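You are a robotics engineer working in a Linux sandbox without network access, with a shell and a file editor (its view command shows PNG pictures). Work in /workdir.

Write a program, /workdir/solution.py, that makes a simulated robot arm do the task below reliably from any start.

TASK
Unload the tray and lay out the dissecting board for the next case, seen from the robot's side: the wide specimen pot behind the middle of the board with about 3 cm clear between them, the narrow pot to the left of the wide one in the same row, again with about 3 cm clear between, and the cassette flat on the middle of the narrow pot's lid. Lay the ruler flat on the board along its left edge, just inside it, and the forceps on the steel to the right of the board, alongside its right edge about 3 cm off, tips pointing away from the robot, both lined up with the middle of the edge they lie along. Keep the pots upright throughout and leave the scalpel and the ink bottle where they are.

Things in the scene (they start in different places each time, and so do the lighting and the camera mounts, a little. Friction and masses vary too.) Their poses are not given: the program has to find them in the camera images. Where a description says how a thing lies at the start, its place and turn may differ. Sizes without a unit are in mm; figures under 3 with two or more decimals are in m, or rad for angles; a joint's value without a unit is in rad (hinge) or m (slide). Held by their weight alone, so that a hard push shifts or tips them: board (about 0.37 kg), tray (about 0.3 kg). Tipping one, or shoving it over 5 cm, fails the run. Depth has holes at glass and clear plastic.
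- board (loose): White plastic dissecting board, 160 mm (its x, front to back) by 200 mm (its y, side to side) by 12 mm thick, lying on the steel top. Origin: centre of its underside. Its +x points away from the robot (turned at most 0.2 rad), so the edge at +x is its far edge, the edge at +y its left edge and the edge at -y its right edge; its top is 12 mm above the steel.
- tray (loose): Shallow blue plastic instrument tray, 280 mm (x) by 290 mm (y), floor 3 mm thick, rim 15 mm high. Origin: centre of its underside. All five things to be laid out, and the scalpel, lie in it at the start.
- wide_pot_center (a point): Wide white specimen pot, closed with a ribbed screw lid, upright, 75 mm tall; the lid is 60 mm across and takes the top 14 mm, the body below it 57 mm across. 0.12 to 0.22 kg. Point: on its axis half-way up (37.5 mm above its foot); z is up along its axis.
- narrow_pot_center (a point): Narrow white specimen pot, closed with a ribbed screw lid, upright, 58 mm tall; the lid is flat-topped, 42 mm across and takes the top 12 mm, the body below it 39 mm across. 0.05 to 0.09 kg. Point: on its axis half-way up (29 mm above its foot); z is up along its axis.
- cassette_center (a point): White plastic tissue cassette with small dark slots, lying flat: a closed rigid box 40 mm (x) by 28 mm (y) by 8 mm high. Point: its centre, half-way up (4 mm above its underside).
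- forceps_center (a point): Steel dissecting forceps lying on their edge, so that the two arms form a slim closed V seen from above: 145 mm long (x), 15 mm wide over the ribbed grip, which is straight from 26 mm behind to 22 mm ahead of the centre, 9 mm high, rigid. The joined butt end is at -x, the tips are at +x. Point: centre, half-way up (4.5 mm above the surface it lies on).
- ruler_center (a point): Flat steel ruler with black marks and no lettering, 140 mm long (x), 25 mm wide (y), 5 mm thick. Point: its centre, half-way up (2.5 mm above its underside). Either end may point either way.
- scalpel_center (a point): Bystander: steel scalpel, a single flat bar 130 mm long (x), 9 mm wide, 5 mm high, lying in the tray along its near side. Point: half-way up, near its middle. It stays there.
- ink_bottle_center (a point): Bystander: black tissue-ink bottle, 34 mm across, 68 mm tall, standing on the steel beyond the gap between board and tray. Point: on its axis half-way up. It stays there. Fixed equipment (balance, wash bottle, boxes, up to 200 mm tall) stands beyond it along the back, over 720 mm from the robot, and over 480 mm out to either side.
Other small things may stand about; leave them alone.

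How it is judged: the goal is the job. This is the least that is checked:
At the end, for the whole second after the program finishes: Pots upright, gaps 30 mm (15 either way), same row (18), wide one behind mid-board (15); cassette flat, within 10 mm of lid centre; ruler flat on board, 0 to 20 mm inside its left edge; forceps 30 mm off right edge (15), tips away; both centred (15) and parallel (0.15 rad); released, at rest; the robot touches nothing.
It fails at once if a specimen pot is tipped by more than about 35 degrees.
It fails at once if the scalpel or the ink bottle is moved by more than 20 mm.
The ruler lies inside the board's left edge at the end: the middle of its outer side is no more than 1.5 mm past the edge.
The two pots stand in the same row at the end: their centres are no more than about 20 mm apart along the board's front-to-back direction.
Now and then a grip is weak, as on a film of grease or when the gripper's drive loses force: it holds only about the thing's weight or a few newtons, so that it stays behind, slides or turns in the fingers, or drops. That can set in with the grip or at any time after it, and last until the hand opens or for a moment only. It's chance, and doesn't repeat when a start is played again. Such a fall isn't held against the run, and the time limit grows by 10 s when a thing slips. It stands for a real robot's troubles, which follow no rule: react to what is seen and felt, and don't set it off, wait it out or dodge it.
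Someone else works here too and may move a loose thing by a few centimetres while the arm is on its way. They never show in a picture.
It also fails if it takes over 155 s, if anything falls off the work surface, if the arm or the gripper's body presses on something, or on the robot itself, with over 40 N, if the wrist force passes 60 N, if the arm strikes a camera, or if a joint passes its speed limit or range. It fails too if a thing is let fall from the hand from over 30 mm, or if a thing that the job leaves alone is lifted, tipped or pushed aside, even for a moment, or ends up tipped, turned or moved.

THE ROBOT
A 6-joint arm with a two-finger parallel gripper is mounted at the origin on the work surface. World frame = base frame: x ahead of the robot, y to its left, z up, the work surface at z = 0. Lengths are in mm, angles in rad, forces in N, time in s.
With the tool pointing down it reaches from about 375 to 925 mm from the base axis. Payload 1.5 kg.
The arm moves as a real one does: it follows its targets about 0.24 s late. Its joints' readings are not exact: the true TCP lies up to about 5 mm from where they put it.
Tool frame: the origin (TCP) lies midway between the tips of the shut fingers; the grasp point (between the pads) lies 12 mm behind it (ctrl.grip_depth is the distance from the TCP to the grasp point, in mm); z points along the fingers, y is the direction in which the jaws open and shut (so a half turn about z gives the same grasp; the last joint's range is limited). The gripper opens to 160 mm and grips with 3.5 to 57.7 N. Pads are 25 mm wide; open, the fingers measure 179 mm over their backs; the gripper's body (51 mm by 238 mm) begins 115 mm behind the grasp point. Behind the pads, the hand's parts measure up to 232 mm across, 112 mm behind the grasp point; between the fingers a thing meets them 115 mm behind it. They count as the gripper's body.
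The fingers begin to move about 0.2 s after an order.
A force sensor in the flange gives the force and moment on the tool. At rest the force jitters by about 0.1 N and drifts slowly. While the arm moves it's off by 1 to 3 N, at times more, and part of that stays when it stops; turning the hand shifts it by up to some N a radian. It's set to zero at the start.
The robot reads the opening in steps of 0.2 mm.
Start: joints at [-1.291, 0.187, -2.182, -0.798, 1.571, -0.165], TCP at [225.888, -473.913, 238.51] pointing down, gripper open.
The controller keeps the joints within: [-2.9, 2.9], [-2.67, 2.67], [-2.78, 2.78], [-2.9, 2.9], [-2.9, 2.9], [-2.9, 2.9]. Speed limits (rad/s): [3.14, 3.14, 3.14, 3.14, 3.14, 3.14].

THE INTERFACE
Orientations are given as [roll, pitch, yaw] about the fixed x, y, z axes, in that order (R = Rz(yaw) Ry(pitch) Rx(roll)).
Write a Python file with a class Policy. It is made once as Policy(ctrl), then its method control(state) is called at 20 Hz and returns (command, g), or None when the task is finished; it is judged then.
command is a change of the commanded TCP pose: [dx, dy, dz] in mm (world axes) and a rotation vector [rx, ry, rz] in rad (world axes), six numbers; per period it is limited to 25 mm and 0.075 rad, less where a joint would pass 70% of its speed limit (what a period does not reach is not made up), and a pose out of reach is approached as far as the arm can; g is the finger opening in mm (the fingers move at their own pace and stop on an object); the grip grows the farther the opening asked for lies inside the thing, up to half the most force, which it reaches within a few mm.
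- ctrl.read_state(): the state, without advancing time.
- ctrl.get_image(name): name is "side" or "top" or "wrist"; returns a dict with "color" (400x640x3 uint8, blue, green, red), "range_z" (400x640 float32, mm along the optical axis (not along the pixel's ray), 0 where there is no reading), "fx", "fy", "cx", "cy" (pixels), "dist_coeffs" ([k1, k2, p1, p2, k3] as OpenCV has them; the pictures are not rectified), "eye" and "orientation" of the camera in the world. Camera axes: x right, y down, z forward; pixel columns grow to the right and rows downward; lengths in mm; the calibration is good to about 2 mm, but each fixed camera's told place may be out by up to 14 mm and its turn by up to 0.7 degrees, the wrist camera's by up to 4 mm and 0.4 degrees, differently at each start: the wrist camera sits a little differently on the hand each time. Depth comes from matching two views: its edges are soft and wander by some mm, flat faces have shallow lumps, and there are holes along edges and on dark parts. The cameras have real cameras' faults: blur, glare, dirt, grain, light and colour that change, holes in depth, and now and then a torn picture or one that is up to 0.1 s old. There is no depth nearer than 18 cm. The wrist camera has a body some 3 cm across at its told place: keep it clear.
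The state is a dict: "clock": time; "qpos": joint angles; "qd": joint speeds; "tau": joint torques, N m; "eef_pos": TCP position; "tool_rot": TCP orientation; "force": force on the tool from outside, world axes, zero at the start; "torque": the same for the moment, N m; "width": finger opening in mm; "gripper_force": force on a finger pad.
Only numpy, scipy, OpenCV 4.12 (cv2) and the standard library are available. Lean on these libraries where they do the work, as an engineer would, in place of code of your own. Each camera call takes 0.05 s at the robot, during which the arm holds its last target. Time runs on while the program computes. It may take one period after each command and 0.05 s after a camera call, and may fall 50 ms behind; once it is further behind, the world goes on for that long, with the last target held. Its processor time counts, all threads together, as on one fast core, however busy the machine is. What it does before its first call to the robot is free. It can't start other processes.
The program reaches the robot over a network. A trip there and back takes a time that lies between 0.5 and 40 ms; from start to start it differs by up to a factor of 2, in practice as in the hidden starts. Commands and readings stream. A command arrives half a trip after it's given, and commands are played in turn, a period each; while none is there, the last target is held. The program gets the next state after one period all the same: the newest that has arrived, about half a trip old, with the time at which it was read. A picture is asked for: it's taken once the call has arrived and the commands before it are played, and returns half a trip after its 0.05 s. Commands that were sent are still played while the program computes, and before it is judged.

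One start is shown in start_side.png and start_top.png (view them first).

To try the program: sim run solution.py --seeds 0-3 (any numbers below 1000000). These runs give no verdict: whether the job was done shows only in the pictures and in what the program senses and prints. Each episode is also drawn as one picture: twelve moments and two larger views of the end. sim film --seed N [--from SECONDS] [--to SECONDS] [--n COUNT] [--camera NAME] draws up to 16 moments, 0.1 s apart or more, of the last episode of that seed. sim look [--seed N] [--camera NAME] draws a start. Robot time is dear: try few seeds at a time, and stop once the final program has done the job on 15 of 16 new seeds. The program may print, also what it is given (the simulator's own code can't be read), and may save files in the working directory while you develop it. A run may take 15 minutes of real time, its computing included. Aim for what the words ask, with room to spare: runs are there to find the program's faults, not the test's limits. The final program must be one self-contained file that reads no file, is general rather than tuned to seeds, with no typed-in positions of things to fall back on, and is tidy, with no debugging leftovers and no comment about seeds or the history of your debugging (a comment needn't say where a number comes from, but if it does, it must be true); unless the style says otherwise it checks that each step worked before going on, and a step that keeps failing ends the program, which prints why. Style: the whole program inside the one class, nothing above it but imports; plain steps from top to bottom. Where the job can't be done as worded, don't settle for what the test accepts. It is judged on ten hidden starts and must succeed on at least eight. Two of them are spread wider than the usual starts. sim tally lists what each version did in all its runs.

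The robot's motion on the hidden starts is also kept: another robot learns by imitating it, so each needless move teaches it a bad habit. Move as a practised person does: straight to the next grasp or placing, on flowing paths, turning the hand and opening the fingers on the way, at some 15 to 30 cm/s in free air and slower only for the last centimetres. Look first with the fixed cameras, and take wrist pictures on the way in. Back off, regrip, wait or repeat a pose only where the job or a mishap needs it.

View /workdir/start_side.png

View /workdir/start_top.png

```bash
cd /workdir; ls -la; sim --help; sim run --help; sim look --help; sim film --help; nproc; python3 -V
```

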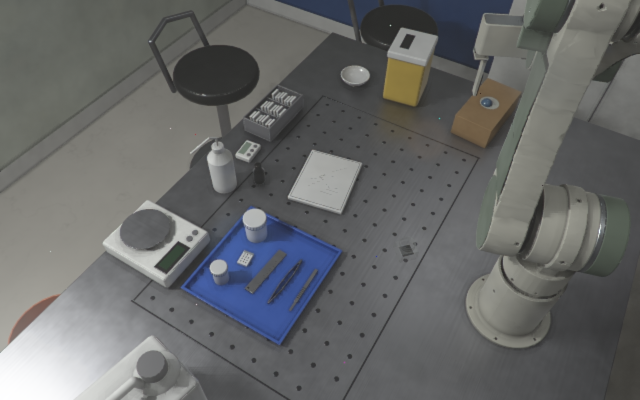

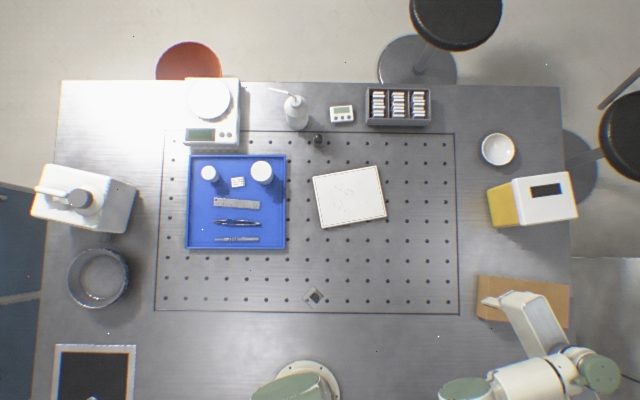

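```text
total 580
drwxr-xr-x  3 agent agent   4096 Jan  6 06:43 .
drwxr-xr-x 23 root  root    4096 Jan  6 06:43 ..
drwxr-xr-x  2 agent agent   4096 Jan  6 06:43 pics
-rw-r--r--  1 agent agent 264936 Jan  1  1970 start_side.png
-rw-r--r--  1 agent agent 311543 Jan  1  1970 start_top.png
usage: sim [-h] {run,look,film,tally} ...

positional arguments:
  {run,look,film,tally}

options:
  -h, --help            show this help message and exit
usage: sim run [-h] [--seeds SEEDS] [--film] program

positional arguments:
  program

options:
  -h, --help     show this help message and exit
  --seeds SEEDS
  --film
usage: sim look [-h] [--seed SEED] [--camera CAMERA]

options:
  -h, --help       show this help message and exit
  --seed SEED
  --camera CAMERA
usage: sim film [-h] [--seed SEED] [--from START] [--to STOP] [--n N]
                [--camera CAMERA]

options:
  -h, --help       show this help message and exit
  --seed SEED
  --from START
  --to STOP
  --n N
  --camera CAMERA
4
Python 3.13.15
```

```bash
cd /workdir; mkdir -p dev data; cat > dev/cap.py <<'E'
import numpy as np, pickle, time
class Policy:
    def __init__(s, ctrl):
        s.c=ctrl
    def control(s, st):
        d={'st':st}
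        for n in ('top','side','wrist'):
            d[n]=[s.c.get_image(n) for _ in range(3)]
        import os
        k=len(os.listdir('/workdir/data'))
        pickle.dump(d,open('/workdir/data/c%d_%d.pkl'%(k,int(abs(d['top'][0]['eye'][0])*1000)),'wb'))
        print(st, s.c.grip_depth)
        for n in ('top','side','wrist'):
            print(n,{k:v for k,v in d[n][0].items() if k not in('color','range_z')})
        return None
E
sim run dev/cap.py --seeds 0-1; ls data pics; python3 -c "import matplotlib"
```

```text
seed 0: ran (1.97 s)
  peaks (forces smoothed over 0.04 s; joint_speed as a share of its limit): {'wrist_N': 0.03, 'joint_speed': 0.0}
  printed:
    {'clock': 0.0, 'qpos': array([-1.29120428,  0.1924944 , -2.18157384, -0.79191297,  1.57081216,
           -0.16520489]), 'qd': array([ 0.00194685, -0.00110317, -0.00328342, -0.00143762, -0.00300705,
            0.00012838]), 'tau': array([-1.02139245e-01, -3.19110535e+01,  2.14278280e+01, -4.96385977e+00,
            2.93038292e-03,  1.44452763e-03]), 'eef_pos': array([ 225.28064486, -471.79494739,  234.4526324 ]), 'tool_rot': array([-3.13970893,  0.01120168, -1.12598893]), 'force': array([0., 0., 0.]), 'torque': array([-4.26964389e-05, -6.00752536e-04,  3.63401457e-04]), 'gripper_force': 0.0, 'width': 160.024} 11.5
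    top {'fx': 393.66, 'fy': 392.64, 'cx': 311.07, 'cy': 201.75, 'dist_coeffs': array([-0.05142,  0.05377, -0.00019,  0.00067, -0.01749]), 'eye': array([ 414.51153018,  -16.47513298, 1191.64446024]), 'orientation': array([-3.02020519e+00, -1.30239492e-03, -1.58381630e+00])}
    side {'fx': 509.6444444444445, 'fy': 509.28888888888895, 'cx': 318.7, 'cy': 203.67777777777778, 'dist_coeffs': array([0., 0., 0., 0., 0.]), 'eye': array([ 135.84363193,  737.49824458, 1089.94225353]), 'orientation': array([-2.45574151, -0.01581178, -2.62446543])}
    wrist {'fx': 357.35555555555555, 'fy': 359.7666666666667, 'cx': 319.5, 'cy': 199.5, 'dist_coeffs': array([-0.06538,  0.06   ,  0.     ,  0.     ,  0.     ]), 'eye': array([ 245.53835307, -540.96664104,  431.25600463]), 'orientation': array([ 2.91316294e+00,  1.59180192e-03, -2.69734445e+00])}
seed 1: ran (1.94 s)
  peaks (forces smoothed over 0.04 s; joint_speed as a share of its limit): {'wrist_N': 0.03, 'joint_speed': 0.0}
  printed:
    {'clock': 0.0, 'qpos': array([-1.29120183,  0.19249665, -2.18157726, -0.79191541,  1.57081286,
           -0.1651984 ]), 'qd': array([-7.14221962e-04,  7.72703218e-04, -2.71586062e-03,  3.78335156e-06,
            4.39788515e-03,  3.48603984e-03]), 'tau': array([-1.00605932e-01, -3.19203255e+01,  2.14313275e+01, -4.96280972e+00,
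            1.07438068e-02,  5.20072613e-03]), 'eef_pos': array([ 225.28161944, -471.79306163,  234.45047854]), 'tool_rot': array([-3.13970778,  0.01120476, -1.12599296]), 'force': array([0., 0., 0.]), 'torque': array([0.00696306, 0.00464177, 0.00262376]), 'gripper_force': 0.0, 'width': 160.024} 11.5
    top {'fx': 393.66, 'fy': 392.64, 'cx': 311.07, 'cy': 201.75, 'dist_coeffs': array([-0.05142,  0.05377, -0.00019,  0.00067, -0.01749]), 'eye': array([ 386.22242432,   -3.20138676, 1207.00424161]), 'orientation': array([-3.01143962,  0.00749366, -1.59088485])}
    side {'fx': 509.6444444444445, 'fy': 509.28888888888895, 'cx': 318.7, 'cy': 203.67777777777778, 'dist_coeffs': array([0., 0., 0., 0., 0.]), 'eye': array([ 135.27515524,  751.33443855, 1106.39749032]), 'orientation': array([-2.45480905,  0.01019798, -2.66311384])}
    wrist {'fx': 357.35555555555555, 'fy': 359.7666666666667, 'cx': 319.5, 'cy': 199.5, 'dist_coeffs': array([-0.06538,  0.06   ,  0.     ,  0.     ,  0.     ]), 'eye': array([ 245.54255006, -540.96485243,  431.26080993]), 'orientation': array([ 2.91316222e+00,  1.59065651e-03, -2.69734478e+00])}
2 run
data:
c0_414511.pkl
c1_386222.pkl

pics:
Traceback (most recent call last):
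  File "<string>", line 1, in <module>
    import matplotlib
ModuleNotFoundError: No module named 'matplotlib'
```

```bash
cd /workdir; rm data/*; sed -i '/print/d;/for n in (.top.,.side.,.wrist.):$/{x;s/^/x/;/^xx$/{x;d};x}' dev/cap.py; cat dev/cap.py; sim run dev/cap.py --seeds 0-15 | grep -c ran; ls data
cat > dev/lib.py <<'E'
import numpy as np, cv2, pickle, glob
from scipy.spatial.transform import Rotation as R
def load(k): return pickle.load(open(glob.glob('/workdir/data/c%d_*'%k)[0],'rb'))
def cloud(im):
    K=np.array([[im['fx'],0,im['cx']],[0,im['fy'],im['cy']],[0,0,1]])
    u,v=np.meshgrid(np.arange(640),np.arange(400))
    p=cv2.undistortPoints(np.stack([u,v],-1).reshape(-1,1,2).astype(np.float32),K,im['dist_coeffs']).reshape(400,640,2)
    r=np.dstack([p,np.ones((400,640))])
    P=(r*im['range_z'][...,None])@R.from_euler('xyz',im['orientation']).as_matrix().T+im['eye']
    P[im['range_z']==0]=np.nan
    return P
def hcol(z,lo=-20,hi=90):
    c=cv2.applyColorMap(np.clip((np.nan_to_num(z)-lo)/(hi-lo)*255,0,255).astype(np.uint8),cv2.COLORMAP_TURBO); c[np.isnan(z)]=0; return c
E
```

```bash
cd /workdir; cat > dev/v.py <<'E'
from lib import *
t=[load(k)['top'][0]['color'][90:310,130:510] for k in range(16)]
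cv2.imwrite('/workdir/pics/a.png',cv2.resize(np.vstack([np.hstack(t[i*4:i*4+4]) for i in range(4)]),None,fx=1.3,fy=1.3))
d=load(0)
o=[]
for n in ('top','side'):
    im=d[n][0]; P=cloud(im)
    o.append(np.hstack([cv2.resize(a[100:350,140:440],None,fx=3,fy=3,interpolation=cv2.INTER_CUBIC) for a in (im['color'],hcol(P[...,2]))]))
cv2.imwrite('/workdir/pics/b.png',np.vstack(o))
cv2.imwrite('/workdir/pics/c.png',np.hstack([d['wrist'][0]['color'],hcol(cloud(d['wrist'][0])[...,2])]))
E
python3 dev/v.py
```

View /workdir/pics/a.png

View /workdir/pics/b.png

View /workdir/pics/c.png

```text
import numpy as np, pickle, time
class Policy:
    def __init__(s, ctrl):
        s.c=ctrl
    def control(s, st):
        d={'st':st}
        for n in ('top','side','wrist'):
            d[n]=[s.c.get_image(n) for _ in range(3)]
        import os
        k=len(os.listdir('/workdir/data'))
        pickle.dump(d,open('/workdir/data/c%d_%d.pkl'%(k,int(abs(d['top'][0]['eye'][0])*1000)),'wb'))
        return None
16
c0_386222.pkl
c10_428750.pkl
c11_393864.pkl
c12_405529.pkl
c13_426205.pkl
c14_421246.pkl
c15_403074.pkl
c1_414511.pkl
c2_417652.pkl
c3_404502.pkl
c4_390411.pkl
c5_402145.pkl
c6_425482.pkl
c7_383306.pkl
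c8_406695.pkl
c9_421515.pkl
```

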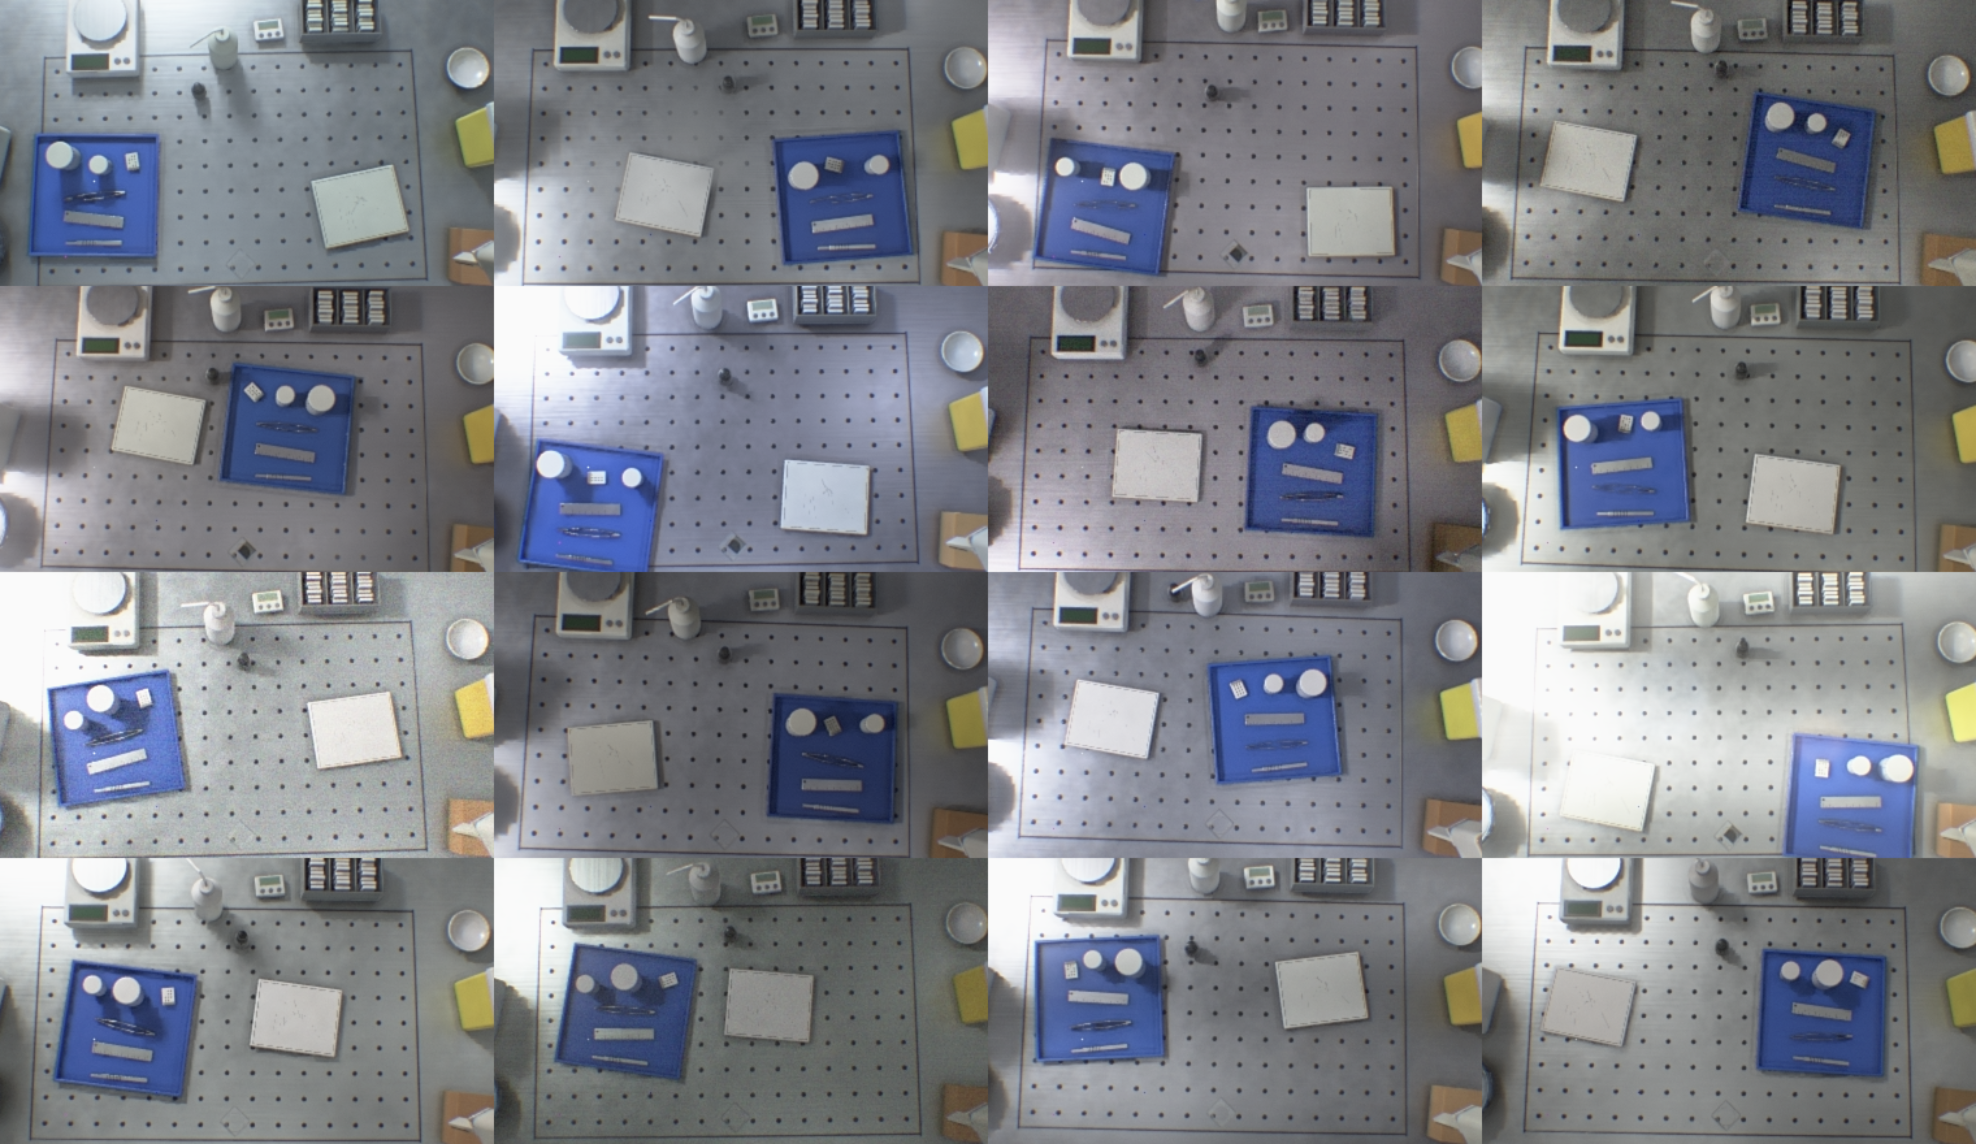

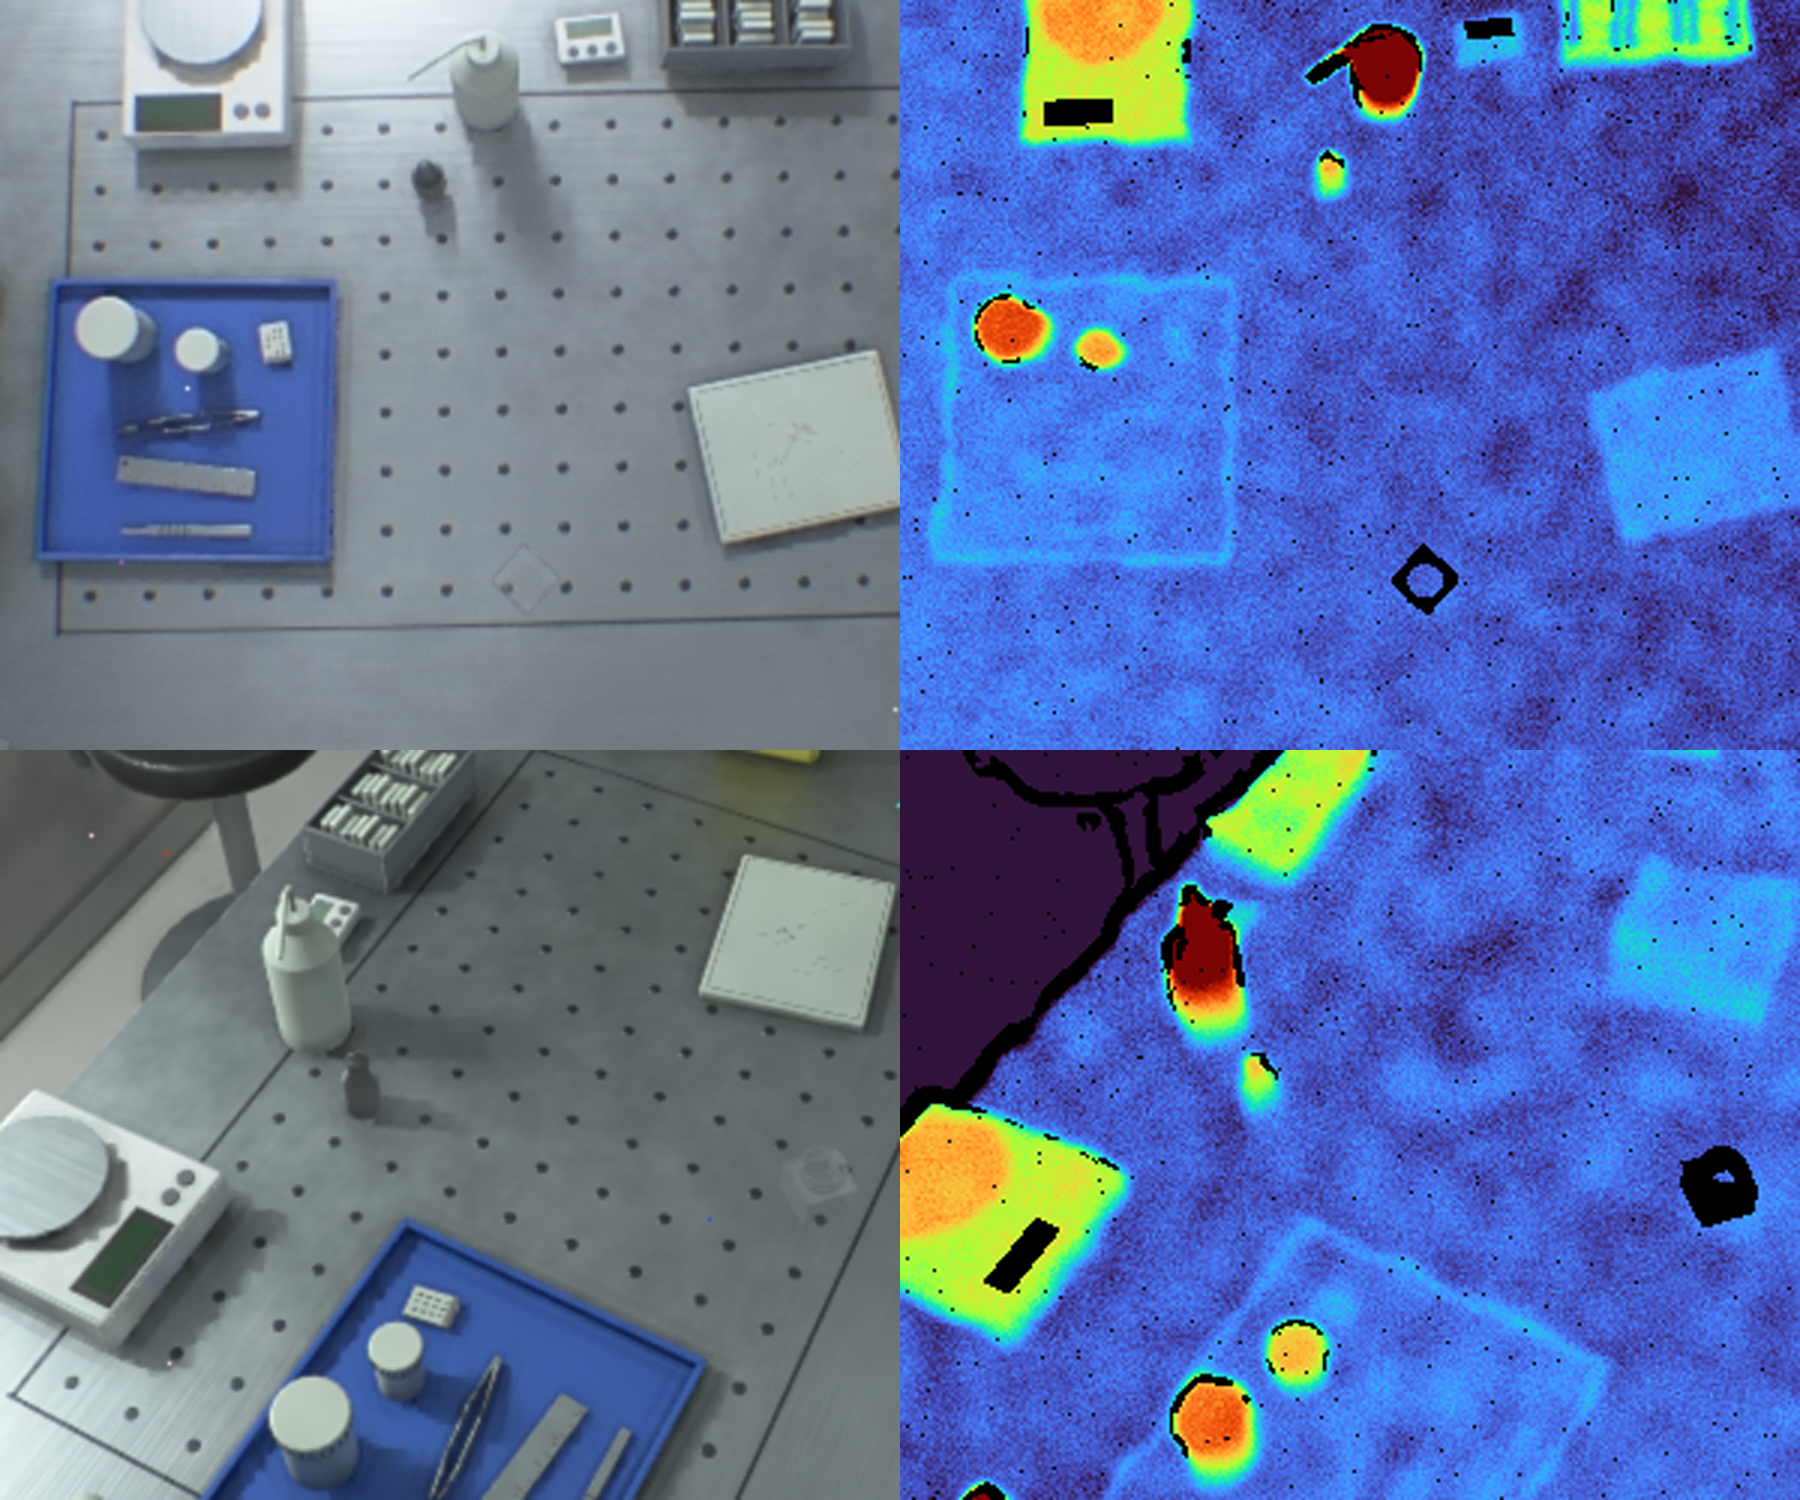

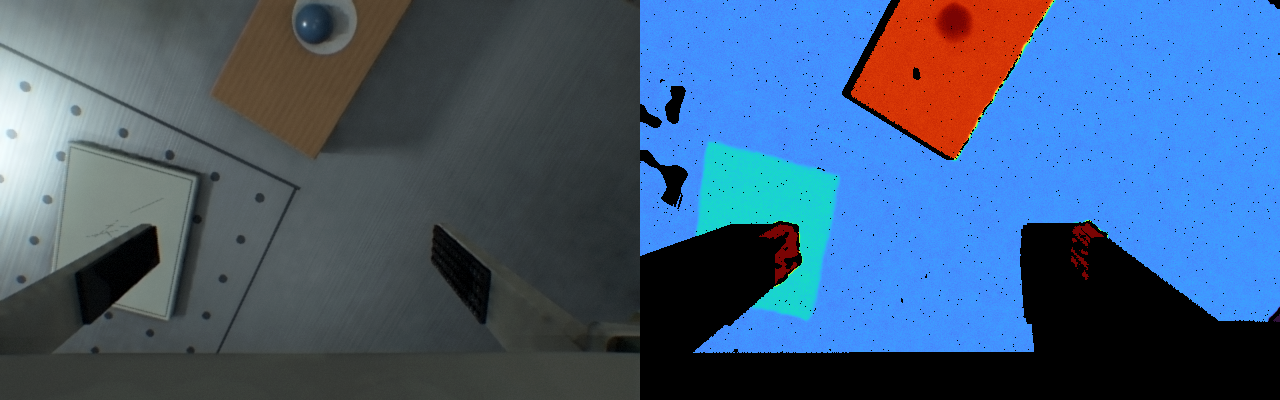

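```bash
cd /workdir; mkdir -p data2; cat > dev/probe.py <<'E'
import numpy as np, pickle, cv2
from scipy.spatial.transform import Rotation as R
class Policy:
    def __init__(s, ctrl):
        s.c=ctrl; s.gen=s.main(); s.log=[]; s.ims=[]; s.g=160
    def control(s, st):
        s.st=st
        return next(s.gen,None)
    def step(s,d):
        s.p=s.p+d
        s.log.append((s.p.copy(),s.g,s.st))
        yield np.array([*d[:3],0,0,d[3]]),s.g
    def go(s,q,v=250,shots=0):
        d=np.array(q,float)-s.p; n=int(max(np.linalg.norm(d[:3])*1.6/v,abs(d[3])*1.6/1.2,.4)*20)
        t=np.linspace(0,1,n+1); f=(1-np.cos(np.pi*t))/2
        for i,a in enumerate(np.diff(f)):
            yield from s.step(d*a)
            if shots and i%shots==shots-1: s.shot('mv')
    def wait(s,n):
        for _ in range(n): yield from s.step(np.zeros(4))
    def shot(s,tag):
        s.ims.append((tag,s.c.get_image('wrist'),s.c.read_state()))
    def main(s):
        s.p=np.array([*s.st['eef_pos'],s.st['tool_rot'][2]])
        im=s.c.get_image('top'); c=im['color'].astype(float)
        K=np.array([[im['fx'],0,im['cx']],[0,im['fy'],im['cy']],[0,0,1]])
        u,v=np.meshgrid(np.arange(640),np.arange(400))
        p=cv2.undistortPoints(np.stack([u,v],-1).reshape(-1,1,2).astype(np.float32),K,im['dist_coeffs']).reshape(400,640,2)
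        P=(np.dstack([p,np.ones((400,640))])*im['range_z'][...,None])@R.from_euler('xyz',im['orientation']).as_matrix().T+im['eye']
        ws=(P[...,0]>250)&(P[...,0]<720)&(abs(P[...,1])<470)&(im['range_z']>0)
        m=ws&(c[...,0]>1.35*c[...,2])&(c[...,0]-c[...,2]>40)
        t=P[m].mean(0); print(t)
        yield from s.go([t[0],t[1],200,-1.57],shots=10); yield from s.wait(10); s.shot('t200')
        yield from s.go([t[0],t[1],110,-1.57]); s.g=60;yield from s.wait(14); s.shot('t110')
        yield from s.go([t[0]-20,t[1],85,-1.57]); s.g=40;yield from s.wait(12); s.shot('t85')
        yield from s.go([t[0]-40,t[1],40,-1.57]); yield from s.wait(12); s.shot('t40')
        yield from s.go([t[0]-40,t[1],120,-1.57]); s.g=0
        yield from s.go([480,-np.sign(t[1])*220,120,0],shots=10); yield from s.wait(12); s.shot('b120')
        yield from s.go([480,-np.sign(t[1])*220,30,0]); yield from s.wait(12); s.shot('b30')
        f0=s.st['force'][2]
        for i in range(80):
            yield from s.step(np.array([0,0,-.5,0]))
            if s.st['force'][2]-f0>5: break
        yield from s.wait(12); s.shot('touch')
        yield from s.go(s.p+[0,0,30,0]); yield from s.wait(8)
        pickle.dump((s.log,s.ims,im),open('/workdir/data2/p%d.pkl'%int(im['eye'][0]),'wb'))
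E
sim run dev/probe.py --seeds 0-2; ls data2 pics
```

```text
seed 0: ran (17.39 s)
  peaks (forces smoothed over 0.04 s; joint_speed as a share of its limit): {'wrist_N': 18.3, 'joint_speed': 0.27}
  printed:
    [ 434.41152048 -277.48858169    4.38363523]
seed 1: ran (21.86 s)
  peaks (forces smoothed over 0.04 s; joint_speed as a share of its limit): {'wrist_N': 20.97, 'joint_speed': 0.39}
  printed:
    [431.0485866  323.67459901  -1.38301115]
seed 2: ran (17.85 s)
  peaks (forces smoothed over 0.04 s; joint_speed as a share of its limit): {'wrist_N': 20.41, 'joint_speed': 0.24}; upsets: ['board was moved 19 mm at 10.0 s']
  printed:
    [ 521.4200876  -235.5938466     9.95265755]
seed 0 drawn, picture: /workdir/pics/film_21_0.png
seed 1 drawn, picture: /workdir/pics/film_21_1.png
seed 2 drawn, picture: /workdir/pics/film_21_2.png
3 run
data2:
p386.pkl
p404.pkl
p414.pkl

pics:
a.png
b.png
c.png
film_21_0.png
film_21_1.png
film_21_2.png
```

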